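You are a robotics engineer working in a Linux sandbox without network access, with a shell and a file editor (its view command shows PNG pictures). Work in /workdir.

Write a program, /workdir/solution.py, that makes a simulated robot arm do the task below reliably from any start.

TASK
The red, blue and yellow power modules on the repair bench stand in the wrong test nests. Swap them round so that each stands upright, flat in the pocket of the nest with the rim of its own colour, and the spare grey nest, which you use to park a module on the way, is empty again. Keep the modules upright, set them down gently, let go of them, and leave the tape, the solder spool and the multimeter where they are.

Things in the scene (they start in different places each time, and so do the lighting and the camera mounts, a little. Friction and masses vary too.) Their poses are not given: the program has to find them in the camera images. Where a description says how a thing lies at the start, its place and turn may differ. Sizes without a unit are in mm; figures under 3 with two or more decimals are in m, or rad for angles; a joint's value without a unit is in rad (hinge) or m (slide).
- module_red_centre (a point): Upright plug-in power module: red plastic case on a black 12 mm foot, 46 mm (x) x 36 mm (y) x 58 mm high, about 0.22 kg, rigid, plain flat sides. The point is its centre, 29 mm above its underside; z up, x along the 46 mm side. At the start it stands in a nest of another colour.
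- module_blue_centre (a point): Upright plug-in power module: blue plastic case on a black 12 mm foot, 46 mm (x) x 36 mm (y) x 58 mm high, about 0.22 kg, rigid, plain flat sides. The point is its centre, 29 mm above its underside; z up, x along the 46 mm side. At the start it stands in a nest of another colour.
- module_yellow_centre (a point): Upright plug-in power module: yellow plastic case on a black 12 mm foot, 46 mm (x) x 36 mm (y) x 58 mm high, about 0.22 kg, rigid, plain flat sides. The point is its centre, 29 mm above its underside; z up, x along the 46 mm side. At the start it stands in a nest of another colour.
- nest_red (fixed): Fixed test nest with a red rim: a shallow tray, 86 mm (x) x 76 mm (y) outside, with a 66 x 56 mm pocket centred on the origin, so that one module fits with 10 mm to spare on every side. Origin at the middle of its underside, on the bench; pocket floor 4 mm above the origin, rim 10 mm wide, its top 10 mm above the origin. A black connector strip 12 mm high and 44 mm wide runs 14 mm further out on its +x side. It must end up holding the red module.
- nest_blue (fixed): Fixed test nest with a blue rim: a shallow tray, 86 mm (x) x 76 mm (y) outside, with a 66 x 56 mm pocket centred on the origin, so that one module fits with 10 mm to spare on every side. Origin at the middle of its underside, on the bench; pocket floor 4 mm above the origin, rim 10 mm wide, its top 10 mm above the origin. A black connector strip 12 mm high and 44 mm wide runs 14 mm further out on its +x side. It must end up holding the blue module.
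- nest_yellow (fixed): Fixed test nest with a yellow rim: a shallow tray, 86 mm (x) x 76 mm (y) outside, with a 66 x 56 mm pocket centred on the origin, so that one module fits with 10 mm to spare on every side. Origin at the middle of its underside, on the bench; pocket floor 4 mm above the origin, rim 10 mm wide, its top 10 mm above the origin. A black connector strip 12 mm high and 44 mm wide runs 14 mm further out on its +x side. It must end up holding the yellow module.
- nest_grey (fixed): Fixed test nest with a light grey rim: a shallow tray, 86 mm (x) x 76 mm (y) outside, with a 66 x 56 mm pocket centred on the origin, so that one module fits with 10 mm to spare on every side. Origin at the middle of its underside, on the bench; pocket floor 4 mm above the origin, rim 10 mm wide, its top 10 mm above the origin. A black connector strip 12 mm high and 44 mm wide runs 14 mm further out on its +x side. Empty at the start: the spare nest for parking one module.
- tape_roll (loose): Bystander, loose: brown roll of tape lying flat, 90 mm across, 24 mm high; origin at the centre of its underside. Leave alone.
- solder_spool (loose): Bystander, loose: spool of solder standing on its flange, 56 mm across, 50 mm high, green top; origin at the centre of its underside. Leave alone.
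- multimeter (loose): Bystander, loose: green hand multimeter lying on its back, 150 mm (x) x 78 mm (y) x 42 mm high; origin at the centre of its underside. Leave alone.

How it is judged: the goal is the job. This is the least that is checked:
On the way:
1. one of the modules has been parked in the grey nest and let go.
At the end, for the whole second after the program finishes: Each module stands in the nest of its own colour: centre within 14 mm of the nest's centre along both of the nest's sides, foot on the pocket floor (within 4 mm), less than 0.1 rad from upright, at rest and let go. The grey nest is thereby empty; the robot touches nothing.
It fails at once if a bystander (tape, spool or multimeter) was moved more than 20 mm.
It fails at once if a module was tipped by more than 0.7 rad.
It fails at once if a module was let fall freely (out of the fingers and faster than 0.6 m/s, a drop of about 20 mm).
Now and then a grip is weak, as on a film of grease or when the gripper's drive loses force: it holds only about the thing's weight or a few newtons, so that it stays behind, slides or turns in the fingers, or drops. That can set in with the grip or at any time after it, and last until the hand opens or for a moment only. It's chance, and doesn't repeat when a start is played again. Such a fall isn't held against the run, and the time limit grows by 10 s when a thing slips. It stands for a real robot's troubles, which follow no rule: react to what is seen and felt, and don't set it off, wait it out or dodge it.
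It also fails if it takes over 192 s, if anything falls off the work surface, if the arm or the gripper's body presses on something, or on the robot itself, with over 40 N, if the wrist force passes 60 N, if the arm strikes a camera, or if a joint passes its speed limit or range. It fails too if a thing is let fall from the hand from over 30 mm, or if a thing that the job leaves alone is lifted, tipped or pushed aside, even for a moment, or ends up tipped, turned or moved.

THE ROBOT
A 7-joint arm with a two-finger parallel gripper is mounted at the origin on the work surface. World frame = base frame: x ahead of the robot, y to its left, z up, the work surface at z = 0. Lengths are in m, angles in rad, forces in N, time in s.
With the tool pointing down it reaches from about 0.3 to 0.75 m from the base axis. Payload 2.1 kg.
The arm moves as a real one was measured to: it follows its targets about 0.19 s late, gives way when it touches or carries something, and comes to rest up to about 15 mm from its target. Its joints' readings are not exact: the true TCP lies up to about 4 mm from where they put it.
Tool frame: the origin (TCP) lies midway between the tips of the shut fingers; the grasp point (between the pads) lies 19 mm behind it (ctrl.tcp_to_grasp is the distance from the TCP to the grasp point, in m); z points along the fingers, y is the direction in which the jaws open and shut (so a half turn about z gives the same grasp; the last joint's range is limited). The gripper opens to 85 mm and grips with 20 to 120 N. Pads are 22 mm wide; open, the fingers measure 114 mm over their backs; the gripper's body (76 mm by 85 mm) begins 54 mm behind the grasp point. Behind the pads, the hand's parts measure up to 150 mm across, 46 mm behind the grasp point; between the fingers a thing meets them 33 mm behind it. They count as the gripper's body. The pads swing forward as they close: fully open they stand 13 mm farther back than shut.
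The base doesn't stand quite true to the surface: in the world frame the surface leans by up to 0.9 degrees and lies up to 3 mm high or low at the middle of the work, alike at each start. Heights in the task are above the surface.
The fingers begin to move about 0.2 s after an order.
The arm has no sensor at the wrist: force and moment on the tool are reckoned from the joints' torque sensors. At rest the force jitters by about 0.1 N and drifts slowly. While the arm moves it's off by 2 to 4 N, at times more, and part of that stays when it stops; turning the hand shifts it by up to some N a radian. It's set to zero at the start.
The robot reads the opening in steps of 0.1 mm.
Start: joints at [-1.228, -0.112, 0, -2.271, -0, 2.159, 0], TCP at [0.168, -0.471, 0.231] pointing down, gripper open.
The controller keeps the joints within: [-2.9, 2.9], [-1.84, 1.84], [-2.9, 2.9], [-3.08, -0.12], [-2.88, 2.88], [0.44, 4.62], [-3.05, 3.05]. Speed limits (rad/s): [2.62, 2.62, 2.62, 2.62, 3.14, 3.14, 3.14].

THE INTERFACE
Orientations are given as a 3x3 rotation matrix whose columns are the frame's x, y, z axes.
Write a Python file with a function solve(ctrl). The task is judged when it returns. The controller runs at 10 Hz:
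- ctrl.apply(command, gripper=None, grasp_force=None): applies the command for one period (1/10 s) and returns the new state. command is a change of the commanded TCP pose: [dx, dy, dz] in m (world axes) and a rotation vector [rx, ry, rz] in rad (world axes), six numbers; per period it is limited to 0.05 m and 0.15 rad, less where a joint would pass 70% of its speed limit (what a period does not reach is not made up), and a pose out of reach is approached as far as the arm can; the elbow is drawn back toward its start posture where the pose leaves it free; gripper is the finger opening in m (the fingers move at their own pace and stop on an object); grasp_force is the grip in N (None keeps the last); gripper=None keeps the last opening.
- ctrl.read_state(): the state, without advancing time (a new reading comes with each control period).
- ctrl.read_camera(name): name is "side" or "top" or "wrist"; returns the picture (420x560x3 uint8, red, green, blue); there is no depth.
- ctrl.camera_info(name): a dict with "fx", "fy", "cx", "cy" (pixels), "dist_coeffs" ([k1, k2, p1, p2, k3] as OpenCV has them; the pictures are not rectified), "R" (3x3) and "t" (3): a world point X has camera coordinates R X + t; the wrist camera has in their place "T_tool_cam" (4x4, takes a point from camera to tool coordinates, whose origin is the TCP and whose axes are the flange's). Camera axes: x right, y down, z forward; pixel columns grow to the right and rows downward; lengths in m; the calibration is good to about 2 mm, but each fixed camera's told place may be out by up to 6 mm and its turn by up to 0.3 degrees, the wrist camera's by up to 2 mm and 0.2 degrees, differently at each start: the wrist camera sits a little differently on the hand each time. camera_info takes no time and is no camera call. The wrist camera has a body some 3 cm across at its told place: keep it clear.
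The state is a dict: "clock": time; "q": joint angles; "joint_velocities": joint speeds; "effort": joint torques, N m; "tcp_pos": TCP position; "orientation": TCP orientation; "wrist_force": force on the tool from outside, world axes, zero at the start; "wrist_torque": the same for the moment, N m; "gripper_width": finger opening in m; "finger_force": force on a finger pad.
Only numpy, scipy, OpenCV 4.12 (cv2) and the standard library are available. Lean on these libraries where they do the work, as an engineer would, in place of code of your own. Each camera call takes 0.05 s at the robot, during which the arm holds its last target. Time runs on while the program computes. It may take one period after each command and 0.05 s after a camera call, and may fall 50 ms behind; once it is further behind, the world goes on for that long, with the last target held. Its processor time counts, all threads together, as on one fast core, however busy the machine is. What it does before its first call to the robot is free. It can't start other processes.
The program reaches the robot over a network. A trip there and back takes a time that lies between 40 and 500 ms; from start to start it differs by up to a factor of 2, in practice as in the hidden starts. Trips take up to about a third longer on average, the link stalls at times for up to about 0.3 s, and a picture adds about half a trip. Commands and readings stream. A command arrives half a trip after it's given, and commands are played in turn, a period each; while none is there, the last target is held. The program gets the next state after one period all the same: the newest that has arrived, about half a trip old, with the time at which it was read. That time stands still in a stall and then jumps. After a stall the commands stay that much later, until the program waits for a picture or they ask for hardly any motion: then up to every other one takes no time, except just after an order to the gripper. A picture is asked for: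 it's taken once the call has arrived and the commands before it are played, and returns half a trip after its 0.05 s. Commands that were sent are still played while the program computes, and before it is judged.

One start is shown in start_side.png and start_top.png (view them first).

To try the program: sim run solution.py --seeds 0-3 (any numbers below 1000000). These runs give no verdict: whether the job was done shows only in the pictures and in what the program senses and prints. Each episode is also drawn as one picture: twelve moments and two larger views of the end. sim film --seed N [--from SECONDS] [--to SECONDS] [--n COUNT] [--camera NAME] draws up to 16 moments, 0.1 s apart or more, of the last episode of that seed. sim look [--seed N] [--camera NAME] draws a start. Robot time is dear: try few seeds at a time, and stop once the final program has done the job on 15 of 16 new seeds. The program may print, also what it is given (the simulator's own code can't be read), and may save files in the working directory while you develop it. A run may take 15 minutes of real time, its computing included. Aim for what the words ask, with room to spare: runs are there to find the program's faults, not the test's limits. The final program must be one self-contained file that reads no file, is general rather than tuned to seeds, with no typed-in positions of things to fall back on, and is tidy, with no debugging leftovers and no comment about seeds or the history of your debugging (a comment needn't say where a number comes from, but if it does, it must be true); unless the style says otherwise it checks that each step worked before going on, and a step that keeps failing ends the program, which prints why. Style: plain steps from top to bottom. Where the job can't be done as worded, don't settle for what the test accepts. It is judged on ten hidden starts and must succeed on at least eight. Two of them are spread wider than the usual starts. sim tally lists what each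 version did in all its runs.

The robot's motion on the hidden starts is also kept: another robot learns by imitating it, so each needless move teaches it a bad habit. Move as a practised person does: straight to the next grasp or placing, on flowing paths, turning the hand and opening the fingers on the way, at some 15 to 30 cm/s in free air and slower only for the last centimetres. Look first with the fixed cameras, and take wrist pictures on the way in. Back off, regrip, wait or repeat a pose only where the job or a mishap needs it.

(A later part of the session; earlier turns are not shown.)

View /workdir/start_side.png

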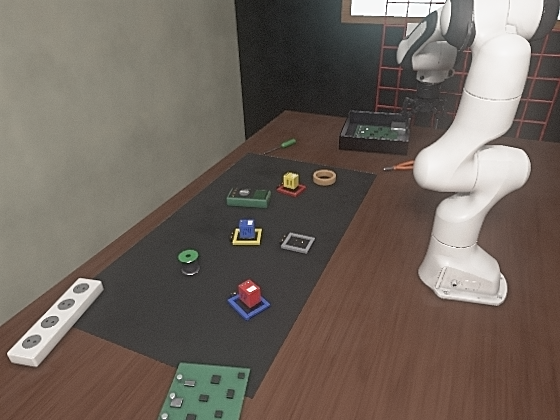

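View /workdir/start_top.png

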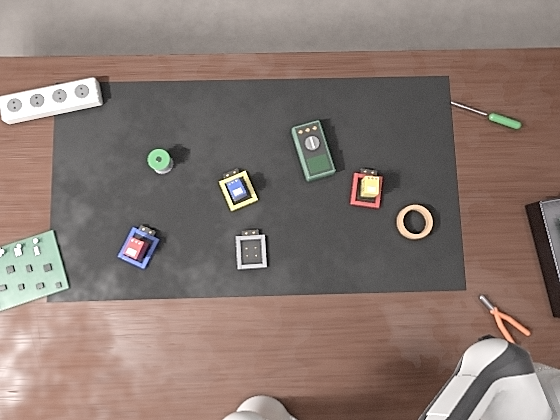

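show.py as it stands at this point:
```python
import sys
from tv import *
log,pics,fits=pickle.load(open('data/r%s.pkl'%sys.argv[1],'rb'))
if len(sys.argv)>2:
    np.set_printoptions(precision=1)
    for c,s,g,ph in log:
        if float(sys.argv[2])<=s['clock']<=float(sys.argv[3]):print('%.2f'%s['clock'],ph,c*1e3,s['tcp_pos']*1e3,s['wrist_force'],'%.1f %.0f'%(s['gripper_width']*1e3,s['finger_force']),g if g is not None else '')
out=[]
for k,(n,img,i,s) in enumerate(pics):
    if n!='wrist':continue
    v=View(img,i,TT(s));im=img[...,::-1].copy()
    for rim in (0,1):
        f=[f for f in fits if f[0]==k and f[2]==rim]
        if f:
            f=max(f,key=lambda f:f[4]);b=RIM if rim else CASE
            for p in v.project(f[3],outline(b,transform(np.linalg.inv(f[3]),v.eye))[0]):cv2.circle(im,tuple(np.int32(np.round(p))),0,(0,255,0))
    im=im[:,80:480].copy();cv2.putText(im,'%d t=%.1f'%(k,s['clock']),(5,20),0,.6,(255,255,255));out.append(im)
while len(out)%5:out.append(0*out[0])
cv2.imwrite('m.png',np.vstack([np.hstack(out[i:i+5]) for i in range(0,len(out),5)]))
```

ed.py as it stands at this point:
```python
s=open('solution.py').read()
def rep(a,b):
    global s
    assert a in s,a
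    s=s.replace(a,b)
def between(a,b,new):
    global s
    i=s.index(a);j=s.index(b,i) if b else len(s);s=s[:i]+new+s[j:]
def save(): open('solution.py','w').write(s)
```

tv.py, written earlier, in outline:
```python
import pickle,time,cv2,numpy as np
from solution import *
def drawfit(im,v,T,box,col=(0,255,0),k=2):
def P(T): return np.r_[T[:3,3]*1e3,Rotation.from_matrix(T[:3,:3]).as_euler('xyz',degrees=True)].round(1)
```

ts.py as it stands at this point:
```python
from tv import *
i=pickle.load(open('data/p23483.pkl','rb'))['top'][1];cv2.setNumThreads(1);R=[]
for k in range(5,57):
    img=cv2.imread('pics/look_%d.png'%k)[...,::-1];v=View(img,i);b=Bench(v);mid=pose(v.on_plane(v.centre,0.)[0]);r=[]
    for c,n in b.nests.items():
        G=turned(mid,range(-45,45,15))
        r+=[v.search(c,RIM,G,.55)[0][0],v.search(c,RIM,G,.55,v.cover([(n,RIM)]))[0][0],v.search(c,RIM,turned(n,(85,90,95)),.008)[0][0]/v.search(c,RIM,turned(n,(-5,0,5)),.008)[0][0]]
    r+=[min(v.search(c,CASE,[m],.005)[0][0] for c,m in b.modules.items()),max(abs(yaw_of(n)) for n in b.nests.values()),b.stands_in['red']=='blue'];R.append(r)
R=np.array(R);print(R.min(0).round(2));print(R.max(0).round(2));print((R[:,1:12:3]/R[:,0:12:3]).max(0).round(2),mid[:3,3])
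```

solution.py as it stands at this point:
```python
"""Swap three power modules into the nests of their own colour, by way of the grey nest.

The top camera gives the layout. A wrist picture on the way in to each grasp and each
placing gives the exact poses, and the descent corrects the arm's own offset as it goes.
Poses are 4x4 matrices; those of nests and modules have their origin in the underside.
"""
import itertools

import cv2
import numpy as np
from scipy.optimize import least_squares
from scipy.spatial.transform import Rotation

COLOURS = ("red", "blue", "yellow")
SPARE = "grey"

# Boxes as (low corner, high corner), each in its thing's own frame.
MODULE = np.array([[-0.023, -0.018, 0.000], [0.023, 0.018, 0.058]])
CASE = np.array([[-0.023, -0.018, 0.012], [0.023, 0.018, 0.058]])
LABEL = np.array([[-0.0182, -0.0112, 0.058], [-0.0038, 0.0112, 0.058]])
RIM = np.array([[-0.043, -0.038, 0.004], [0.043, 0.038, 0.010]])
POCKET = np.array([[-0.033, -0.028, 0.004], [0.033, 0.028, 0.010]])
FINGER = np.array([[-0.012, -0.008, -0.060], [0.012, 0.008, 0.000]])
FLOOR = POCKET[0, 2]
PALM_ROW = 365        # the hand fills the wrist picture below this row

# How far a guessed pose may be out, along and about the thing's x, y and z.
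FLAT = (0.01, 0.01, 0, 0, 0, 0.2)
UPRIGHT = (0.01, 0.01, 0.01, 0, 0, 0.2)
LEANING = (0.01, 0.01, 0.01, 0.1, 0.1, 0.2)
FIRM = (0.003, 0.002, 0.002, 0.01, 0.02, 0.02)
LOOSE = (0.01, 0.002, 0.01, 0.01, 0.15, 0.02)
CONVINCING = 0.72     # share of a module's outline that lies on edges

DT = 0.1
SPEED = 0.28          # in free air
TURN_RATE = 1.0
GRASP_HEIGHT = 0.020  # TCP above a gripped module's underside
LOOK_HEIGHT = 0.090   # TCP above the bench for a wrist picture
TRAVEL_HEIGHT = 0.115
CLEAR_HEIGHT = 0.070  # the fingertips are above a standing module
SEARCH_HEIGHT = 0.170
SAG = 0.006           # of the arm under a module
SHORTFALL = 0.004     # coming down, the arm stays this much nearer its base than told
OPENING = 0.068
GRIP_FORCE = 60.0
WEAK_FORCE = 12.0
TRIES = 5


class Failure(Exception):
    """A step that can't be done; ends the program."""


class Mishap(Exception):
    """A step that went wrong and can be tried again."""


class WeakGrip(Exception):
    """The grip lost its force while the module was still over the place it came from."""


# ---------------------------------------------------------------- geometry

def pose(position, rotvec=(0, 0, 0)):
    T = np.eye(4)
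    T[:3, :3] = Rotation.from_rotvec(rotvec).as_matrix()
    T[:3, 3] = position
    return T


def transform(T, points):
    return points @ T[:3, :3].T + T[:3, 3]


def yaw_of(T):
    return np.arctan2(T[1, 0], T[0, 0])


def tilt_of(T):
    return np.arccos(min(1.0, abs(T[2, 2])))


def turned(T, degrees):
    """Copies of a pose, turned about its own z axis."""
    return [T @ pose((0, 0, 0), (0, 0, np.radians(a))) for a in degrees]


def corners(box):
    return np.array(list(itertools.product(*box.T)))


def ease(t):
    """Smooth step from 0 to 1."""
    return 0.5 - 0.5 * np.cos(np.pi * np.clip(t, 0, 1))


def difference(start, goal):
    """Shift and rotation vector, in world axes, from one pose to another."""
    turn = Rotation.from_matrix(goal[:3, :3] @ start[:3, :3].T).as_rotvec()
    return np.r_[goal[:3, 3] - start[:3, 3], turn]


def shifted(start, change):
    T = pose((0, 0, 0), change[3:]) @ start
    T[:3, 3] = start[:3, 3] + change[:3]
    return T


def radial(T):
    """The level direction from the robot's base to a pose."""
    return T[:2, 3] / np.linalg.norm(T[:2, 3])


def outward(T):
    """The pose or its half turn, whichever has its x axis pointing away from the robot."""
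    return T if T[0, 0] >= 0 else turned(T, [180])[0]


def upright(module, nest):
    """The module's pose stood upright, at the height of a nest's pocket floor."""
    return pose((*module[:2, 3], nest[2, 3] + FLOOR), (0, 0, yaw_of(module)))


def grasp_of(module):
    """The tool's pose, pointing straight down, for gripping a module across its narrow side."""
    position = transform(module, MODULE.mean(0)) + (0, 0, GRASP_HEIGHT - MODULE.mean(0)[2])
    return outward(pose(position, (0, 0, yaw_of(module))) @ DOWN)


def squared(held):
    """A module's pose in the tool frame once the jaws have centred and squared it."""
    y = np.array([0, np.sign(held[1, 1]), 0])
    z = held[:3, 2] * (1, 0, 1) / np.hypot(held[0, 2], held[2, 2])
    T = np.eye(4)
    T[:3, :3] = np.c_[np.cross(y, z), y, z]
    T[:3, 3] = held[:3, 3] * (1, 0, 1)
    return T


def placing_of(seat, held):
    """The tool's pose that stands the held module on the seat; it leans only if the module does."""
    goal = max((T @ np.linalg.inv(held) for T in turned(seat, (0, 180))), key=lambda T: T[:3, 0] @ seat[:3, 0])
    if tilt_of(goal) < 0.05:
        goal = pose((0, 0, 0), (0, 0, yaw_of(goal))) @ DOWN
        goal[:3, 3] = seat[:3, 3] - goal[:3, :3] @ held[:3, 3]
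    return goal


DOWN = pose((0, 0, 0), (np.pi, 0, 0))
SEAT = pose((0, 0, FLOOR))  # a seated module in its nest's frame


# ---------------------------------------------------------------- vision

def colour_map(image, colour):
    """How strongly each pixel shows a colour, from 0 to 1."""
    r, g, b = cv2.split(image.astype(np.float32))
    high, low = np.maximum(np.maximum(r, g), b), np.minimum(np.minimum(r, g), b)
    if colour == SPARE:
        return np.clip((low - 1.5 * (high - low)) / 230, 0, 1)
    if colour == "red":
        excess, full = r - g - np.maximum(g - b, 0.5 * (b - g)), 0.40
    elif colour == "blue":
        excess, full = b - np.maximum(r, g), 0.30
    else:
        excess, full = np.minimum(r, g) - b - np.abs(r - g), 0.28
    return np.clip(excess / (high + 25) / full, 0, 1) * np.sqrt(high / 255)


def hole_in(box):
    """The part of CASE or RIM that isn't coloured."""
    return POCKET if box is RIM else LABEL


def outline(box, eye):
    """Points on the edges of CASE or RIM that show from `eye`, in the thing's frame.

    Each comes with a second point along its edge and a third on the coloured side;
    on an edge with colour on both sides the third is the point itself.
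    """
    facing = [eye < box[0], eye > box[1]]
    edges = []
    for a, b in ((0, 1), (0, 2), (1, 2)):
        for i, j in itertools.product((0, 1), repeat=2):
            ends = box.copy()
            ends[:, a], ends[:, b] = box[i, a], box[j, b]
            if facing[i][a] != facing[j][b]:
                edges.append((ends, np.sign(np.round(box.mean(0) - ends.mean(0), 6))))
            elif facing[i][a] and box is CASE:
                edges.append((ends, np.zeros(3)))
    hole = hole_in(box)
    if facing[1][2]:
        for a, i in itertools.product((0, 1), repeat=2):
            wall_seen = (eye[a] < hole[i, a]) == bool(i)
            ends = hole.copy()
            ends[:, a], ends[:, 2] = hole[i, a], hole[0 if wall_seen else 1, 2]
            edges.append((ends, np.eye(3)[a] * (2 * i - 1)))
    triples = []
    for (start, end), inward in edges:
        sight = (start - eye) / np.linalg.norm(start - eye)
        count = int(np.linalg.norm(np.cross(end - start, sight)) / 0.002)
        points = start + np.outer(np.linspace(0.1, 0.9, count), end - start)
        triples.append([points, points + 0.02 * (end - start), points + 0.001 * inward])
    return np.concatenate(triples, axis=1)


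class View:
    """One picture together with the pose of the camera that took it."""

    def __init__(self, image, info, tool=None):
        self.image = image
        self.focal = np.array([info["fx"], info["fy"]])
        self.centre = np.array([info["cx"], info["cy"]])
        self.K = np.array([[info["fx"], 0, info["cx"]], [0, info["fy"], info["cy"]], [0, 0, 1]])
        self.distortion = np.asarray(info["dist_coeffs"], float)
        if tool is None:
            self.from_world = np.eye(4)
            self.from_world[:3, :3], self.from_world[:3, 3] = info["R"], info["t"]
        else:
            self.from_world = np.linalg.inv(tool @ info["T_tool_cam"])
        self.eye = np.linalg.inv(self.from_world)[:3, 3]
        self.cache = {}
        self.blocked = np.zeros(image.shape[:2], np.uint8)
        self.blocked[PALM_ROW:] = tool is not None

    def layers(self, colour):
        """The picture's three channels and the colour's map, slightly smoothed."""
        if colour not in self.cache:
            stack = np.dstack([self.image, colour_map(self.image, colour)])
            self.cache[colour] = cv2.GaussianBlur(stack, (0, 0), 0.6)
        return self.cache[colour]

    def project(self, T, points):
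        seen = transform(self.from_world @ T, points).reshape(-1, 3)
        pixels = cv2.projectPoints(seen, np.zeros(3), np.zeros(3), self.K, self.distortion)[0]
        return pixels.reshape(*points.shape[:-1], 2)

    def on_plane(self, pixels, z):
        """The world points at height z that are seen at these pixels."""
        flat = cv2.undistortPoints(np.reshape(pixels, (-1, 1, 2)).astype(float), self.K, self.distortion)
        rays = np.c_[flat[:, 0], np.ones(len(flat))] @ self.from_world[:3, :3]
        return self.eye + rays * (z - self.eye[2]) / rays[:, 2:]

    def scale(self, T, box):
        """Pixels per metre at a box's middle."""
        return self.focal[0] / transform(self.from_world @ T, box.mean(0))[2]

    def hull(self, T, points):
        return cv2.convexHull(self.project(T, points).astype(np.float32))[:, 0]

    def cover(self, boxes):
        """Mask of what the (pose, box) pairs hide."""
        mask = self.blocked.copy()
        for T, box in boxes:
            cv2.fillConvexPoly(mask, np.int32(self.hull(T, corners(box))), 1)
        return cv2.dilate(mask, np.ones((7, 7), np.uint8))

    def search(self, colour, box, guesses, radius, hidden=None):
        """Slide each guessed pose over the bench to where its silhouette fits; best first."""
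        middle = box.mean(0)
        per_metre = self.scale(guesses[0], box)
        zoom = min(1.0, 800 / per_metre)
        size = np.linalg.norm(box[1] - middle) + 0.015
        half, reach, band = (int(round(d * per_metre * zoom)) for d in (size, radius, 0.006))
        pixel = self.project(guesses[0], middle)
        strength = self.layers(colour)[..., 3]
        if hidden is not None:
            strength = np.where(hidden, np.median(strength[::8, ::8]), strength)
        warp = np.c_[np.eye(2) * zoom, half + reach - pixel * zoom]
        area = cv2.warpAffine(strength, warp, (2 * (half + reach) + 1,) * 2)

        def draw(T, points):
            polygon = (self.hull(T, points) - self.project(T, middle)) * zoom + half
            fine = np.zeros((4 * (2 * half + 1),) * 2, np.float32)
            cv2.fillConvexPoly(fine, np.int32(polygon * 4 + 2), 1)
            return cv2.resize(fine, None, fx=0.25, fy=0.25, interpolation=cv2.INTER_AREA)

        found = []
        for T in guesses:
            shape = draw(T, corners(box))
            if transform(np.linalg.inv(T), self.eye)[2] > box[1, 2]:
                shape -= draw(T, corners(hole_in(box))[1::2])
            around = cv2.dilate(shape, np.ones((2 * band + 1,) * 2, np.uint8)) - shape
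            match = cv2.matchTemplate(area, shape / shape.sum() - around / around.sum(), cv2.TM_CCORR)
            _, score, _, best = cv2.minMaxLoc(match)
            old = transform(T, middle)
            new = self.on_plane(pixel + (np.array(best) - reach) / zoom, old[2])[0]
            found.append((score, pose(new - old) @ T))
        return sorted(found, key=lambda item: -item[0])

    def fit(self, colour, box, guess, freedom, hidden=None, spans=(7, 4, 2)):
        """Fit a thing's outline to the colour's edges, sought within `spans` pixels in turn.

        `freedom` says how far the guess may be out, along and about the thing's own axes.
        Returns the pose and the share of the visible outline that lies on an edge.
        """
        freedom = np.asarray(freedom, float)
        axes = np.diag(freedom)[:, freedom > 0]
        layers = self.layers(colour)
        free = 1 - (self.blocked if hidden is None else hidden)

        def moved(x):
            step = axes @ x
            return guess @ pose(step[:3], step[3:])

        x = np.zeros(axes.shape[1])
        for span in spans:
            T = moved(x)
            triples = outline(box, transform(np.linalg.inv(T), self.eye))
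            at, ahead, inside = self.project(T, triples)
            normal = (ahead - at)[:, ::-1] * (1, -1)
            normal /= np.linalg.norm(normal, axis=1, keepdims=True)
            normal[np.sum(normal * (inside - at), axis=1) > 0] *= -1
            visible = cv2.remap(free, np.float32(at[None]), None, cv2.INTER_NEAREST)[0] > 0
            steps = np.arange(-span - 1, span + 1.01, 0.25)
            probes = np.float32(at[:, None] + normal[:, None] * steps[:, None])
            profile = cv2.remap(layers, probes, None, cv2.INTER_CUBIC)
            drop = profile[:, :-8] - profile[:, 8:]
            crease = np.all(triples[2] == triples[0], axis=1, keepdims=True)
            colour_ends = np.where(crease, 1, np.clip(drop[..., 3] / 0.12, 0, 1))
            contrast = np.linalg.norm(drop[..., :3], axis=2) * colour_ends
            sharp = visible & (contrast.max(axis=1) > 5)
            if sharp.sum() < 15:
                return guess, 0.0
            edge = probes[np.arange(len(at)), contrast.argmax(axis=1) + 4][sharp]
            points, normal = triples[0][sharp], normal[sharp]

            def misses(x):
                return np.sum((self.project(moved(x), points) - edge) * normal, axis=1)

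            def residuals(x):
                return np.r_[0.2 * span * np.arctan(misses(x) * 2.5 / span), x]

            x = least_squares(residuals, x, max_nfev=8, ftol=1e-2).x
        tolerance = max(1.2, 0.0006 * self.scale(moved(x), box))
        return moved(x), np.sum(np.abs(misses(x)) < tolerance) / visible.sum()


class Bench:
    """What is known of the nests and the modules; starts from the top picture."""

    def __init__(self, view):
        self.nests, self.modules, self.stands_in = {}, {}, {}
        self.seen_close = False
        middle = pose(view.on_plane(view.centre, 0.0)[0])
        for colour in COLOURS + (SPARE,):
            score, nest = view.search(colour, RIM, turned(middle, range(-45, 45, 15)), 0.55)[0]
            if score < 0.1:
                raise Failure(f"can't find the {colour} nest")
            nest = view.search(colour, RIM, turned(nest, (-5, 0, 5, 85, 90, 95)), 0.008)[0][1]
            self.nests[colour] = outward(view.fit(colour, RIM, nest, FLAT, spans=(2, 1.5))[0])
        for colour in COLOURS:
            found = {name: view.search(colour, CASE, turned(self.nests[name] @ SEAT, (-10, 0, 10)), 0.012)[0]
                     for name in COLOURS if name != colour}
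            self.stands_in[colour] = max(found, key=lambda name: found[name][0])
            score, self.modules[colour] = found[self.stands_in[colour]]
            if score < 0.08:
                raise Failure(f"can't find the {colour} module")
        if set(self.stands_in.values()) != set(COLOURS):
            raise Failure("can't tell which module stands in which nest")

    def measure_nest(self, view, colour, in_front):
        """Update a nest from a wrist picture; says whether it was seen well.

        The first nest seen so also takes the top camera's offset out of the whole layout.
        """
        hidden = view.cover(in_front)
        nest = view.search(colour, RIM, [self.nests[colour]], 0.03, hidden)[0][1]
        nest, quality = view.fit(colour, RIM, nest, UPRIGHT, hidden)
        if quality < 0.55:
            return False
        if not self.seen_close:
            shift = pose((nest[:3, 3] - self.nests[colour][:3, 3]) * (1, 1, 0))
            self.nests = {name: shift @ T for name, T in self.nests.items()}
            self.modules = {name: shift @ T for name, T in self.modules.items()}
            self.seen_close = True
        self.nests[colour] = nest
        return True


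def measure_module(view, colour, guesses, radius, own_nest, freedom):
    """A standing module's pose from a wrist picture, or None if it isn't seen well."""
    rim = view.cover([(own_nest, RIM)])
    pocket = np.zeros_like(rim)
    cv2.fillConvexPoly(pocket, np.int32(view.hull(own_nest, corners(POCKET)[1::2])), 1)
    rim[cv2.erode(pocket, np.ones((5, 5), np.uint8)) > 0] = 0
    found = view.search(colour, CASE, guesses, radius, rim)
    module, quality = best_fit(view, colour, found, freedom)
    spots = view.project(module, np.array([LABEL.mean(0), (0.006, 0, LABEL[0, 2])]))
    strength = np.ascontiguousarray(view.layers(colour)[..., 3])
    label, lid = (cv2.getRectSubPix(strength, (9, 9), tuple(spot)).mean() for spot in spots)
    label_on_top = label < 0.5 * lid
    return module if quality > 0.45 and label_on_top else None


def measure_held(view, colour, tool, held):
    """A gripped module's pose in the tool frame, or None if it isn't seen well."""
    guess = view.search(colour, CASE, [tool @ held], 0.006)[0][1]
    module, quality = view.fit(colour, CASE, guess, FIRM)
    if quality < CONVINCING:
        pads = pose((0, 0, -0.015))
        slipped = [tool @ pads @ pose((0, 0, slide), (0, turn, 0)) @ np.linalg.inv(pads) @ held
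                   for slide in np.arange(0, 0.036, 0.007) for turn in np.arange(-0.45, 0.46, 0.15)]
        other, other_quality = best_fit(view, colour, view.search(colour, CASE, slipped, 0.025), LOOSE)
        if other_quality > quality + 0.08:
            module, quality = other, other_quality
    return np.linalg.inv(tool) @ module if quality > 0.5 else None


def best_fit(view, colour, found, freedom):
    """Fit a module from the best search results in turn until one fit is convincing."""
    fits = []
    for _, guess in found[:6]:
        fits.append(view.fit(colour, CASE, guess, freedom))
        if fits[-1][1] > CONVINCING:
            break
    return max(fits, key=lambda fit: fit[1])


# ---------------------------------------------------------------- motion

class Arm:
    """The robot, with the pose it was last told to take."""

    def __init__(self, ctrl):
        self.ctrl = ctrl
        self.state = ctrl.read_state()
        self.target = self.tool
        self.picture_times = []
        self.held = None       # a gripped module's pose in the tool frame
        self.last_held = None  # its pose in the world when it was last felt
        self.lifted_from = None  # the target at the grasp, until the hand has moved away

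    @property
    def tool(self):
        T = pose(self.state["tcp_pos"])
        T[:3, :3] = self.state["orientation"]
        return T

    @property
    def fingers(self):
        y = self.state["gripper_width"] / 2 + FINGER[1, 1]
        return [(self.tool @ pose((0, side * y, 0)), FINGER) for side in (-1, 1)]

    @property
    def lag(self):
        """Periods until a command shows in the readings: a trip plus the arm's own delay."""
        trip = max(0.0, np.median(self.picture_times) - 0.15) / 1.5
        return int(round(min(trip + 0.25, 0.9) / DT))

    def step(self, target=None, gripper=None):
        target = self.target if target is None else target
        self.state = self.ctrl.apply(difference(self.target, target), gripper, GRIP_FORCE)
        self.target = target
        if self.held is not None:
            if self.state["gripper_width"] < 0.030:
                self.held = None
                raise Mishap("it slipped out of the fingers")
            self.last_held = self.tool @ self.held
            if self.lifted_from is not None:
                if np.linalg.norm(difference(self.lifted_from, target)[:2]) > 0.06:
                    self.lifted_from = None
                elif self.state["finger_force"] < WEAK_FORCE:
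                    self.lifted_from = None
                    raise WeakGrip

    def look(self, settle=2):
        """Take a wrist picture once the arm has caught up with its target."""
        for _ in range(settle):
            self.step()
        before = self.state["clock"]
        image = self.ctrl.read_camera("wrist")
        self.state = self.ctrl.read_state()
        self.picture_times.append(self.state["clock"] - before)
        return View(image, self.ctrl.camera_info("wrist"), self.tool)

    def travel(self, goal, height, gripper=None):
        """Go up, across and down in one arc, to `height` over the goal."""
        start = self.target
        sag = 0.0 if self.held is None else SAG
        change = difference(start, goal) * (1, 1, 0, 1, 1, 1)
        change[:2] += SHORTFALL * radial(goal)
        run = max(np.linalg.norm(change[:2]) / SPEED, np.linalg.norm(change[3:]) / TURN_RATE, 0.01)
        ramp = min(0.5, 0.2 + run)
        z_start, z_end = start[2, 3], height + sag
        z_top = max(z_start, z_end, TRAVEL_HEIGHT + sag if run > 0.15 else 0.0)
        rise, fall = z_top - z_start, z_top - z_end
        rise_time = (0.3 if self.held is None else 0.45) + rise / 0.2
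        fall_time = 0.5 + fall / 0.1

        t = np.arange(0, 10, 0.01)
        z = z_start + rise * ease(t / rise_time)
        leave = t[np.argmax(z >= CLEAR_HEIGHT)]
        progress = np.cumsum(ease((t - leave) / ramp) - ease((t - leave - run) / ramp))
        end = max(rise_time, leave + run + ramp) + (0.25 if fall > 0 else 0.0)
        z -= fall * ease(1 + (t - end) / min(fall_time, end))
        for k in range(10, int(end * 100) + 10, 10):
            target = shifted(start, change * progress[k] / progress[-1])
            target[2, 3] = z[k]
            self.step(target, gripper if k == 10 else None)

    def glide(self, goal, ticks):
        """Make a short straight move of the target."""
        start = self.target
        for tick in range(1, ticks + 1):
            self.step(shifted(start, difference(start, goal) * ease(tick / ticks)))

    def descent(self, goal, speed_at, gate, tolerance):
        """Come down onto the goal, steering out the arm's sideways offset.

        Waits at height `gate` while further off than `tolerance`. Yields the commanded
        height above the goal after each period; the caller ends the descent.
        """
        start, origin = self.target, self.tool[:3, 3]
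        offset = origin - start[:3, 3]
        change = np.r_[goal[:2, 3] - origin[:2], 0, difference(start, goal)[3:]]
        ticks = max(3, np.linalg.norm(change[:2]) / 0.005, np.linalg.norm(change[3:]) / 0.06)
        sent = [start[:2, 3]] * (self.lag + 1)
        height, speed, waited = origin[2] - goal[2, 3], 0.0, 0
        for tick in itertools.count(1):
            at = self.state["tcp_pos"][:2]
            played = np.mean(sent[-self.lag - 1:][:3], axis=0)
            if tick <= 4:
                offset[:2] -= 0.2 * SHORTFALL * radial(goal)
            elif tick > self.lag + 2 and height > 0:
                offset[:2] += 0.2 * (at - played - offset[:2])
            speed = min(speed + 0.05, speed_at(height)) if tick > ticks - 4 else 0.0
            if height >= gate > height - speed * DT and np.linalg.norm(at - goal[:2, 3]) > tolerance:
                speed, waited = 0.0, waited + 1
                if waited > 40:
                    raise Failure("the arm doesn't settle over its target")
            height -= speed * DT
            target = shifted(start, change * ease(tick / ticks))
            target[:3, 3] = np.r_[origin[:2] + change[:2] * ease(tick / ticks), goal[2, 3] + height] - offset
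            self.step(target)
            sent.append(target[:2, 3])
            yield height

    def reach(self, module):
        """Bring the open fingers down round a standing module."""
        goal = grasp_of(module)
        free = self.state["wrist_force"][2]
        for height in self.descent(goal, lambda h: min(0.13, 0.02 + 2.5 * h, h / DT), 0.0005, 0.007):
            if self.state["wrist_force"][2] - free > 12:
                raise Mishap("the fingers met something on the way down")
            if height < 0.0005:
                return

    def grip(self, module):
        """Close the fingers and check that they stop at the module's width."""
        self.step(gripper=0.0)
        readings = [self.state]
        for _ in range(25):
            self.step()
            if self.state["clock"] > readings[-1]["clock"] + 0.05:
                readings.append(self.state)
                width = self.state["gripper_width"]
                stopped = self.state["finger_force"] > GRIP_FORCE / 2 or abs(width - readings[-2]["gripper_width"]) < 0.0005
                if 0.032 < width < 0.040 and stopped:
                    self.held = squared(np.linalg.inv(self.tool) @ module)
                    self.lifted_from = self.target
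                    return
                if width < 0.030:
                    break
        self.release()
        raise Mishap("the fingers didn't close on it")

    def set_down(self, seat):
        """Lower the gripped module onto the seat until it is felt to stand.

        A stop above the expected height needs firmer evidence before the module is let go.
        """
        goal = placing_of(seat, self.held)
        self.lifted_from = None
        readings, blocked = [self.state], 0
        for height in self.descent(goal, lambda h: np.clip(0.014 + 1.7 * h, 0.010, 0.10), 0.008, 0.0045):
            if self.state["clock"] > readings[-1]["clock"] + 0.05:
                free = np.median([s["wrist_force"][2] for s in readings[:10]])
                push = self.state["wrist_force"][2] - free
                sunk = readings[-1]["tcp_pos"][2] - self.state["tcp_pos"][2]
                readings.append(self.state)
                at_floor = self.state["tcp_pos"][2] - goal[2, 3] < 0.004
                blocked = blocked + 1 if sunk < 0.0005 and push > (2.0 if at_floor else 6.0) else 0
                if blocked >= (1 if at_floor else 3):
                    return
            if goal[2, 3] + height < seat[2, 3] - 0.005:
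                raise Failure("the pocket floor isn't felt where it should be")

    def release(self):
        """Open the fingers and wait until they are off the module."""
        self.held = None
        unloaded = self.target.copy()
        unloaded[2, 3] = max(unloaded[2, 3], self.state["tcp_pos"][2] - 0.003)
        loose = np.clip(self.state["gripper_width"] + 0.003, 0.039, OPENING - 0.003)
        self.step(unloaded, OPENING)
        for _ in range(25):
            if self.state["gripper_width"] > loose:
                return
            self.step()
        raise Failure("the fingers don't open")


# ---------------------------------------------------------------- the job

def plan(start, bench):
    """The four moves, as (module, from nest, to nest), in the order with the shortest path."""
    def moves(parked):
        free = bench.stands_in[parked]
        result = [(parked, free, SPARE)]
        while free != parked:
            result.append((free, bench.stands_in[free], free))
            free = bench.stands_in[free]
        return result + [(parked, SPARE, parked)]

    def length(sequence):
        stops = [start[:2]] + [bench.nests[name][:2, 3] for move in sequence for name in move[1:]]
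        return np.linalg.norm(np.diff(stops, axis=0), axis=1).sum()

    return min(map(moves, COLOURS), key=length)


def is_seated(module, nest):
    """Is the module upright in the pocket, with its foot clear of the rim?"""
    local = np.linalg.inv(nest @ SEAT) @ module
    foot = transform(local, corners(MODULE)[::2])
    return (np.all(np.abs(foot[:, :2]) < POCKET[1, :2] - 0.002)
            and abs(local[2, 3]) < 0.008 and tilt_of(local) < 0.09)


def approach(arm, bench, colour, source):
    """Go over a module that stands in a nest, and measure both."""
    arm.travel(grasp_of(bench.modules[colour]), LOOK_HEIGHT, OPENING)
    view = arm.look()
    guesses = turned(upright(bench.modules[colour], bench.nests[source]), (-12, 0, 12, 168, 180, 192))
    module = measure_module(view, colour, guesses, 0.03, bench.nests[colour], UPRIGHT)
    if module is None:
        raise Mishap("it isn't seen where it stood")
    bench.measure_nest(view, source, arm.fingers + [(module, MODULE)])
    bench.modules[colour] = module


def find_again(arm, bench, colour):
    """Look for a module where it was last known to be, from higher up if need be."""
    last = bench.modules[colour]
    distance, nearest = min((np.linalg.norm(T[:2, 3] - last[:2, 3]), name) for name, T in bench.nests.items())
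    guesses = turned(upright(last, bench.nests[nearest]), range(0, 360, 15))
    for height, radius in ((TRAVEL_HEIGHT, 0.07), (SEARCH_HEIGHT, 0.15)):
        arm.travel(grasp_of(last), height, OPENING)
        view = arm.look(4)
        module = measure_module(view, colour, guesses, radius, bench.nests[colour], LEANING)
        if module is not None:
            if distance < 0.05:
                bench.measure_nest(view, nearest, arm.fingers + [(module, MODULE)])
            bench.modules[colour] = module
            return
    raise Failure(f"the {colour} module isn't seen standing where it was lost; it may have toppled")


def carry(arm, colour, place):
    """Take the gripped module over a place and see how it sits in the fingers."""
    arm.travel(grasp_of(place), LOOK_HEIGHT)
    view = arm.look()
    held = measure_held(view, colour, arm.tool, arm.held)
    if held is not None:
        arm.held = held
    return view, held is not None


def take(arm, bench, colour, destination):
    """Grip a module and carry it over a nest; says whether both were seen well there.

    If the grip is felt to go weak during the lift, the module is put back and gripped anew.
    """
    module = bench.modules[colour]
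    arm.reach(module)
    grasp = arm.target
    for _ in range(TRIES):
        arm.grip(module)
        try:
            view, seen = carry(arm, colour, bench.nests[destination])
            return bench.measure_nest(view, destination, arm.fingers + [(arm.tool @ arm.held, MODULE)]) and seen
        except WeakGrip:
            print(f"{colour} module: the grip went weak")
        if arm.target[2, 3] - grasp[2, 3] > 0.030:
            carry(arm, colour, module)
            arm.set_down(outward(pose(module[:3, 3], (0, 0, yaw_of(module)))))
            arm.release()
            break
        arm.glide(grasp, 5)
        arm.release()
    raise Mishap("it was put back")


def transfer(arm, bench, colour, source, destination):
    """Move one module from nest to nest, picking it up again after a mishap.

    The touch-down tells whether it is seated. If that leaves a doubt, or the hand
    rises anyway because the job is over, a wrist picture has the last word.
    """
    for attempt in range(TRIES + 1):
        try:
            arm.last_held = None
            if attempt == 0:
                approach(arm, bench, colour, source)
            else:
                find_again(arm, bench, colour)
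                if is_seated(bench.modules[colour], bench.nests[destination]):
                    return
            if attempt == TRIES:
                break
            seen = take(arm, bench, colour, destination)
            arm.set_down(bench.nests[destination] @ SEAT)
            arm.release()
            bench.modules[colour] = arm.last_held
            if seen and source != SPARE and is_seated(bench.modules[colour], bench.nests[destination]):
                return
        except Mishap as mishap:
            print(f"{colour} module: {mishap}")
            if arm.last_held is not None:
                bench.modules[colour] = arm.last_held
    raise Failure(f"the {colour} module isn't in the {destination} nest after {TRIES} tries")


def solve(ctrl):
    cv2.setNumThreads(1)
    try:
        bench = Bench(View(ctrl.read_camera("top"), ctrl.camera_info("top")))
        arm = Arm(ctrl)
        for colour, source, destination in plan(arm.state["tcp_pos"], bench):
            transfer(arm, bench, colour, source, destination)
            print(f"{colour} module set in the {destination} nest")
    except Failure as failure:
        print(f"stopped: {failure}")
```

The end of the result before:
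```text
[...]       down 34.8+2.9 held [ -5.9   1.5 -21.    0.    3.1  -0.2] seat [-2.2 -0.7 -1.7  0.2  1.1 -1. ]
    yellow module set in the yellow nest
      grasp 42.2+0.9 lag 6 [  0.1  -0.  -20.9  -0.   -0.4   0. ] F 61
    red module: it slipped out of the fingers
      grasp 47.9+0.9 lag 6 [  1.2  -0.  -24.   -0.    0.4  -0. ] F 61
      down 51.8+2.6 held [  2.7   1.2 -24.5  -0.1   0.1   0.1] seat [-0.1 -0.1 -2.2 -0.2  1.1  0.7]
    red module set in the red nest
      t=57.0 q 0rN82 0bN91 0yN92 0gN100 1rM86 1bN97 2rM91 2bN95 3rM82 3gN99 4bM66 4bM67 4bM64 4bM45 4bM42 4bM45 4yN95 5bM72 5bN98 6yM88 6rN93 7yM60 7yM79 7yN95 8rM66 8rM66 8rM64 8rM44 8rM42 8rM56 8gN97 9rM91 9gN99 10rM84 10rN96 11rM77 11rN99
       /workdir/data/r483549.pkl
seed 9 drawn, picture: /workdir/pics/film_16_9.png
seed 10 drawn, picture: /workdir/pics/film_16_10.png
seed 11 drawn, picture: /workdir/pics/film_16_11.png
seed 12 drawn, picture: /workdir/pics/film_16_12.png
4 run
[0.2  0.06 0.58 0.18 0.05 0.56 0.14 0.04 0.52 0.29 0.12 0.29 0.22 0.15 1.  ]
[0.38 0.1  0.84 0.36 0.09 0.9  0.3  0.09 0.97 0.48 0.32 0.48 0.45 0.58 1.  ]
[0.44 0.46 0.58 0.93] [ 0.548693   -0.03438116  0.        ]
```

```bash
cd /workdir; python3 show.py 656626 6 10.2; cp m.png m1.png; echo; python3 show.py 483549 5.6 7.5;echo; python3 show.py 483549 43 45.2; python3 -c "
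import cv2,numpy as np
cv2.imwrite('m.png',np.vstack([cv2.imread('m1.png')[:420],cv2.imread('m.png')]))"
```

View /workdir/m.png

```text
6.04 grip [492.1 -96.1  23.1] [484.6 -93.7  23.8] [ 0.1 -0.9 -0.3] 57.4 0 
6.12 grip [492.1 -96.1  23.1] [484.9 -94.   23.7] [-0.2 -1.  -0.3] 45.0 0 
6.23 grip [492.1 -96.1  23.1] [486.4 -94.8  25. ] [-1.  -0.  -1.6] 35.4 61 
6.33 travel [492.1 -96.1  25.8] [486.1 -95.   24.1] [-2.6  0.8  9.5] 35.4 63 
6.45 travel [492.1 -96.1  33.7] [486.3 -95.1  24. ] [-1.   0.4 -1.2] 35.6 43 
6.55 travel [492.1 -96.1  45.8] [486.3 -95.1  23.9] [-1.2  0.3  1.2] 35.9 12 
6.56 travel [492.1 -96.1  60.8] [486.3 -95.1  23.9] [-1.1  0.2  1.4] 35.9 12 
6.62 travel [492.1 -96.1  62.9] [486.3 -95.1  23.8] [-1.1  0.2  1.4] 35.9 12 
6.72 travel [492.1 -96.1  68.9] [486.4 -95.   23.8] [-1.1  0.2  1.3] 35.9 12 
6.94 travel [490.7 -95.7  77.2] [486.4 -95.1  23.6] [-1.1  0.5  1.2] 35.9 12 
7.04 travel [486.9 -94.7  85.8] [486.5 -95.1  23.6] [-1.5  0.2  0.7] 35.9 12 
7.15 travel [486.3 -94.5  92.6] [487.  -95.3  23.9] [-1.1 -0.2 -1.3] 35.9 11 
7.24 travel [486.3 -94.5  95.8] [488.8 -96.   26.2] [-1.  -0.3 -1.7] 35.9 11 
7.34 travel [486.3 -94.5  96. ] [490.9 -96.9  33.3] [-1.  -0.8 -0.9] 35.9 8 
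7.45 travel [486.3 -94.5  96. ] [493.3 -97.9  45. ] [-0.9 -0.1 -0.3] 35.8 11 
7.55 travel [486.3 -94.5  96. ] [494.2 -98.2  54.2] [-2.2 -2.1 -1.1] 35.6 12 
8.57 set_down [487.3 -94.7  94.3] [491.5 -97.7  91. ] [-0.1 -0.9  0.9] 0.0 0 
8.71 travel [489.7 -95.8  97.3] [491.4 -97.7  91. ] [-0.  -0.9  1. ] 0.0 0 0.068
8.82 travel [493.7 -97.6 104.5] [491.4 -97.7  91. ] [-0.2 -1.   1.1] 0.0 0 
8.92 travel [494.1 -97.7 111.8] [491.4 -97.7  91. ] [-0.2 -1.   1. ] 0.0 0 
9.00 travel [494.1 -97.7 115. ] [491.4 -97.7  91. ] [-0.2 -0.9  1. ] 0.0 0 
9.12 travel [494.1 -97.7 115. ] [491.4 -97.8  91. ] [-0.2 -1.2  1. ] 0.0 0 
9.22 travel [494.1 -97.7 115. ] [491.4 -98.   90.9] [-0.1 -1.3  0.7] 0.0 0 
9.32 travel [494.1 -97.7 115. ] [491.4 -98.4  91.2] [-0.5 -1.3 -0.6] 5.9 0 
9.42 travel [494.1 -97.7 115. ] [492.4 -99.4  93.8] [-0.  -1.4 -0.9] 20.8 0 

5.62 grip [ 507.8 -151.1   28.3] [ 500.6 -147.7   28.8] [-1.4 -0.7  0.5] 62.2 0 
5.73 grip [ 507.8 -151.1   28.3] [ 500.9 -148.3   28.9] [-1.3 -0.1 -0.1] 45.0 0 
5.83 grip [ 507.8 -151.1   28.3] [ 502.1 -149.    30.1] [-1.5 -0.9 -0.3] 35.2 61 
5.94 travel [ 507.8 -151.1   31. ] [ 502.  -149.3   29.4] [-0.9 -0.4 -1.7] 35.2 61 
6.00 travel [ 507.8 -151.1   38.8] [ 502.2 -149.4   29.3] [-1.   0.5  2. ] 35.2 61 
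6.10 travel [ 507.8 -151.1   50.8] [ 502.2 -149.4   29.2] [-1.5  1.   4.2] 35.2 61 
6.23 travel [ 507.8 -151.1   65.6] [ 502.3 -149.5   29.1] [-0.8  0.1  0.7] 35.2 62 
6.33 travel [ 507.7 -150.8   81.5] [ 502.2 -149.6   29. ] [-0.4  0.1  1.2] 35.9 12 
6.43 travel [ 505.5 -150.    82.8] [ 502.3 -149.6   28.9] [-0.4 -0.   0.7] 35.9 11 
6.53 travel [ 502.4 -148.9   86.1] [ 502.6 -149.8   29.1] [-0.7 -0.5 -1. ] 35.9 11 
6.64 travel [ 502.2 -148.8   90.4] [ 504.5 -150.7   31.1] [-0.9 -1.  -1.4] 35.9 10 
6.72 travel [ 502.2 -148.8   94.1] [ 506.4 -151.6   36.2] [-0.8 -0.3 -0.8] 35.9 8 
6.82 travel [ 502.2 -148.8   95.9] [ 508.3 -152.4   46.4] [ 0.6 -1.2 -1.3] 35.8 8 
6.92 travel [ 502.2 -148.8   96. ] [ 510.  -153.1   60.8] [ 0.1  0.2 -0.2] 35.2 11 
7.03 travel [ 502.2 -148.8   96. ] [ 511.  -153.3   73.9] [1.  0.6 0.6] 19.0 0 
7.12 travel [ 504.7 -150.2   98.8] [ 510.8 -153.1   81.4] [-0.3 -0.3  0.2] 3.0 0 0.068
7.22 travel [ 509.2 -152.8  105.7] [ 509.9 -152.7   85.4] [-1.4 -0.2 -0.3] 0.0 0 
7.33 travel [ 509.9 -153.2  112.4] [ 509.2 -152.6   88.1] [-2.2 -0.8  0. ] 0.0 0 
7.42 travel [ 509.9 -153.2  115. ] [ 508.9 -152.6   89.6] [-1.7 -0.9  0.4] 0.0 0 

43.06 grip [451.6  -3.6  26. ] [446.7  -5.1  26.7] [-1.4 -1.5 -0.3] 43.6 0 
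43.16 grip [451.6  -3.6  26. ] [447.6  -5.2  27.6] [-0.9 -1.3 -1.7] 35.2 61 
43.25 travel [451.6  -3.6  28.7] [447.3  -5.2  27. ] [-2.8 -1.4  4.3] 35.2 62 
43.35 travel [451.6  -3.6  36.5] [447.3  -5.2  27. ] [-0.7 -1.1 -2.4] 35.5 44 
43.45 travel [451.6  -3.6  48.6] [447.3  -5.2  26.9] [-0.9 -1.3 -1.7] 35.8 14 
43.54 travel [451.6  -3.6  63.5] [447.3  -5.2  26.9] [-0.8 -1.2 -1.2] 35.8 14 
43.64 travel [451.7  -3.5  79.5] [447.3  -5.2  26.9] [-0.9 -1.1 -0.7] 35.8 14 
43.76 travel [454.6  -2.5  94.9] [447.3  -5.2  26.9] [-0.9 -1.1 -0.5] 35.8 14 
43.86 travel [464.2   0.8 107.8] [447.4  -5.2  27. ] [-1.  -1.1 -2.6] 35.8 14 
43.93 travel [481.9   6.9 116.8] [448.1  -5.1  28. ] [-1.8 -1.2 -4.2] 35.8 13 
43.98 travel [505.9  15.3 120.8] [448.9  -5.   29.8] [-1.5 -0.6 -4.1] 35.8 12 
44.16 travel [532.2  24.4 121. ] [452.   -4.8  47.1] [-0.6 -0.1 -3.5] 35.8 12 
44.26 travel [558.7  33.6 121. ] [454.4  -4.4  63.2] [-1.8 -0.9 -2.1] 32.0 0 
44.36 travel [585.1  42.8 121. ] [458.9  -3.2  81.3] [-2.1 -1.9  0.5] 16.1 0 
44.46 travel [584.2  42.4 121. ] [466.8  -0.9  98.8] [-1.7 -1.6 -0.2] 0.8 0 0.068
44.54 travel [578.3  40.3 121. ] [476.6   2.3 110.6] [-1.4 -1.3  0.8] 0.0 0 
44.63 travel [564.8  35.2 121. ] [490.5   7.2 121. ] [-2.2 -0.4 -0.3] 0.0 0 
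44.73 travel [543.7  27.4 121. ] [510.2  14.4 128.7] [-1.6 -0.5  0.1] 0.0 0 
44.86 travel [518.2  17.9 121. ] [539.7  25.6 132.3] [-1.3 -1.5 -1.3] 0.0 0 
44.96 travel [493.5   8.7 121. ] [562.4  34.4 130.8] [ 0.4 -0.   0.5] 0.0 0 
45.06 travel [474.2   1.6 121. ] [574.6  38.9 124.9] [1.3 0.5 1.1] 7.2 0 
45.16 travel [462.9  -2.6 120.3] [575.6  38.9 118.4] [-0.7 -0.1  1. ] 22.0 0
```

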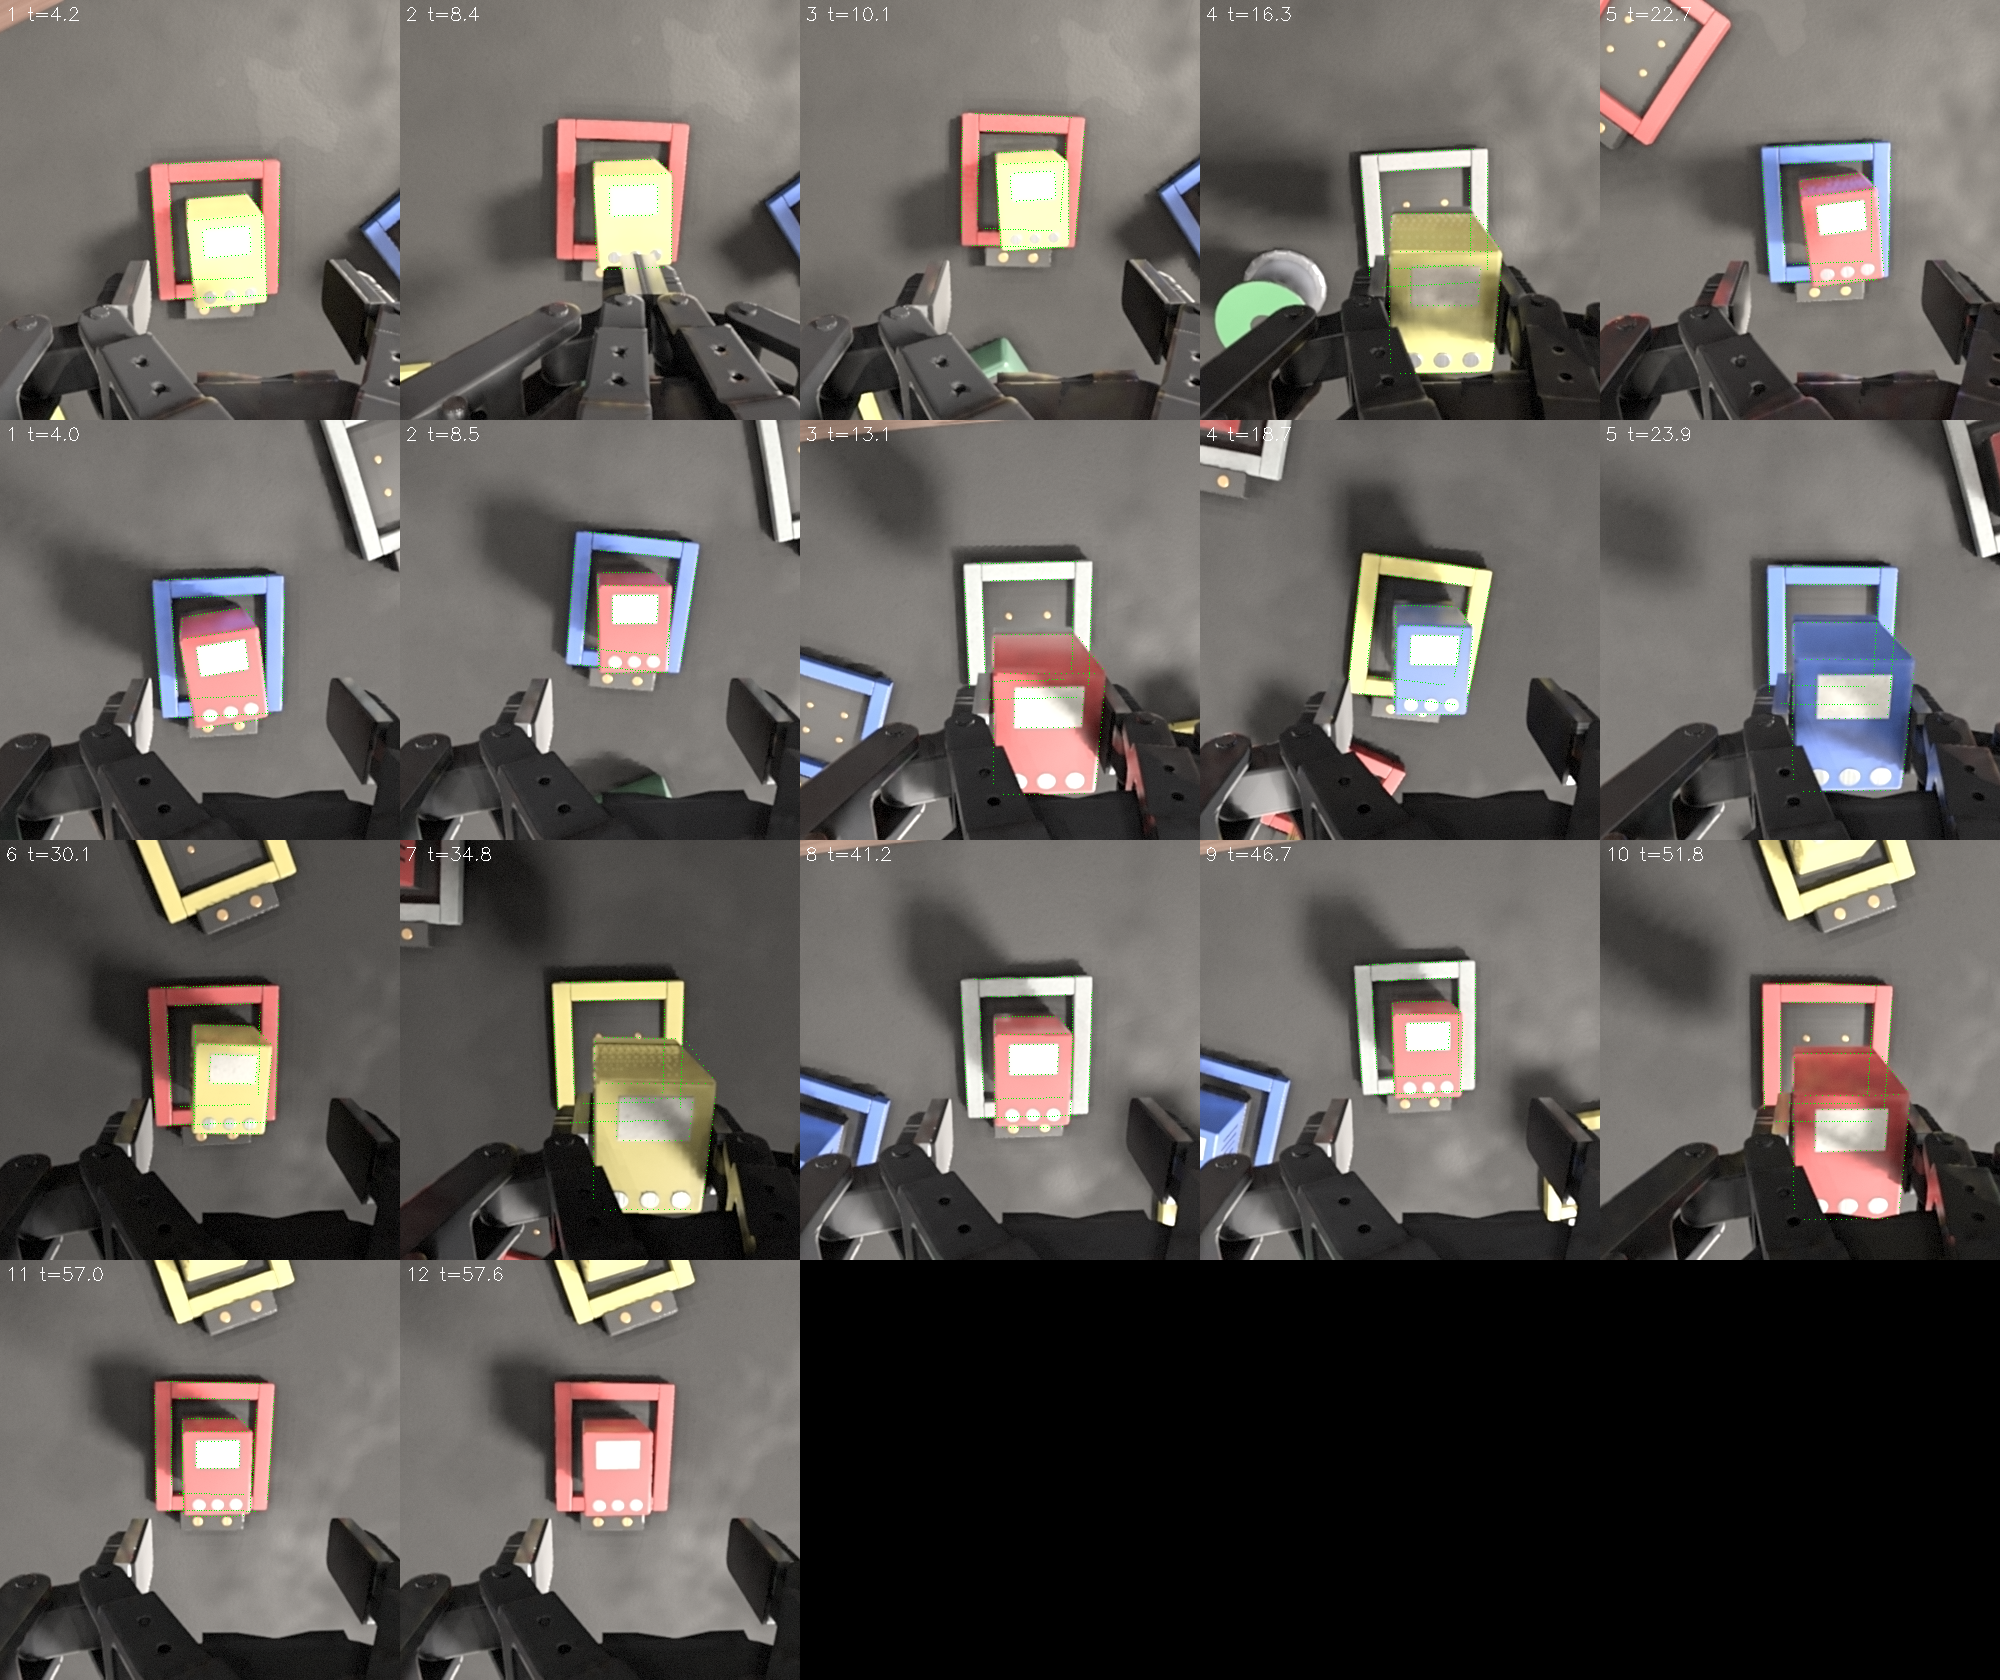

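```bash
cd /workdir; python3 - <<'E'
from ed import *
rep("WEAK_FORCE = 12.0","WEAK_FORCE = 45.0")
rep('''                stopped = self.state["finger_force"] > GRIP_FORCE / 2 or abs(width - readings[-2]["gripper_width"]) < 0.0005
                if 0.032 < width < 0.040 and stopped:''','''                firm = self.state["finger_force"] > WEAK_FORCE
                stopped = abs(width - readings[-2]["gripper_width"]) < 0.0003
                if 0.032 < width < 0.040 and (firm or stopped):''')
rep('''        self.target = target
        if self.held is not None:
''','''        self.target = target
        self.feel()

    def feel(self):
        """Check on a gripped module."""
        if self.held is not None:
''')
rep("difference(self.lifted_from, target)","difference(self.lifted_from, self.target)")
rep('''- before)
''','''- before)
        self.feel()
''')
rep('''        offset = origin - start[:3, 3]
''','''        offset = origin - start[:3, 3]
        offset[2] = max(offset[2], 0.001 if self.held is None else -SAG)  # friction holds it up
''')
between("        middle = pose(view.on_plane","        for colour in COLOURS:\n            found",'''        for colour in COLOURS + (SPARE,):
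            self.nests[colour] = find_nest(view, colour)
''')
rep("class Bench:",'''def find_nest(view, colour):
    """A nest's pose from the top picture: the best match whose edges bear it out."""
    guesses = turned(pose(view.on_plane(view.centre, 0.0)[0]), range(-45, 45, 15))
    tried = []
    for _ in range(4):
        rough = view.search(colour, RIM, guesses, 0.55, view.cover((T, RIM) for T, _ in tried))[0][1]
        rough = view.search(colour, RIM, turned(rough, (-5, 0, 5, 85, 90, 95)), 0.008)[0][1]
        fits = [view.fit(colour, RIM, T, FLAT, spans=(2, 1.5)) for T in turned(rough, (0, 90))]
        tried.append(max(fits, key=lambda fit: fit[1]))
        if tried[-1][1] > 0.75:
            break
    nest, quality = max(tried, key=lambda fit: fit[1])
    if quality < 0.5:
        raise Failure(f"can't find the {colour} nest")
    return outward(nest)


class Bench:''')
save()
E
cat > ts.py <<'E'
from tv import *
import glob
i=pickle.load(open('data/p23483.pkl','rb'))['top'][1];cv2.setNumThreads(1);R=[]
for k in range(5,57):
    img=cv2.imread('pics/look_%d.png'%k)[...,::-1];v=View(img,i);b=Bench(v);mid=pose(v.on_plane(v.centre,0.)[0]);r=[]
    for c,n in b.nests.items():
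        G=turned(mid,range(-45,45,15));q=lambda T:v.fit(c,RIM,T,FLAT,spans=(2,1.5))[1]
        H=[(n,RIM)];f=0
        for _ in range(3):
            o=v.search(c,RIM,G,.55,v.cover(H))[0][1];H.append((o,RIM));f=max(f,*map(q,turned(o,(0,90))))
        r+=[q(n),q(n)-q(turned(n,[90])[0]),f]
    r+=[max(abs(yaw_of(n)) for n in b.nests.values()),b.stands_in['red']=='blue'];R.append(r)
R=np.array(R);print(R.min(0).round(2));print(R.max(0).round(2))
for f in glob.glob('data/r[0-9]*.pkl'):
    log=pickle.load(open(f,'rb'))[0];print(f,sorted(set(int(s['finger_force']) for c,s,g,ph in log if ph=='travel' and .034<s['gripper_width']<.037)))
E
python3 ts.py
```

```text
[0.7  0.02 0.19 0.73 0.01 0.18 0.64 0.03 0.2  0.99 0.43 0.52 0.15 1.  ]
[0.99 0.92 0.43 0.99 0.91 0.85 1.   0.92 0.97 1.   1.   1.   0.58 1.  ]
data/r695672.pkl [60, 61, 62]
data/r580931.pkl [61, 63]
data/r404359.pkl [0, 60, 61, 62, 63]
data/r234839.pkl [58, 60, 61, 62, 64]
data/r270784.pkl [60, 61, 62, 63]
data/r656626.pkl [8, 10, 11, 12, 43, 56, 60, 61, 62]
data/r235334.pkl [60, 61, 62]
data/r377761.pkl [3, 5, 6, 60, 61, 62, 63]
data/r350848.pkl [60, 61, 62, 63, 64]
data/r483549.pkl [7, 8, 10, 11, 12, 13, 14, 44, 60, 61, 62]
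data/r564506.pkl [15, 17, 43, 60, 61, 62, 66]
data/r360043.pkl [60, 61]
```

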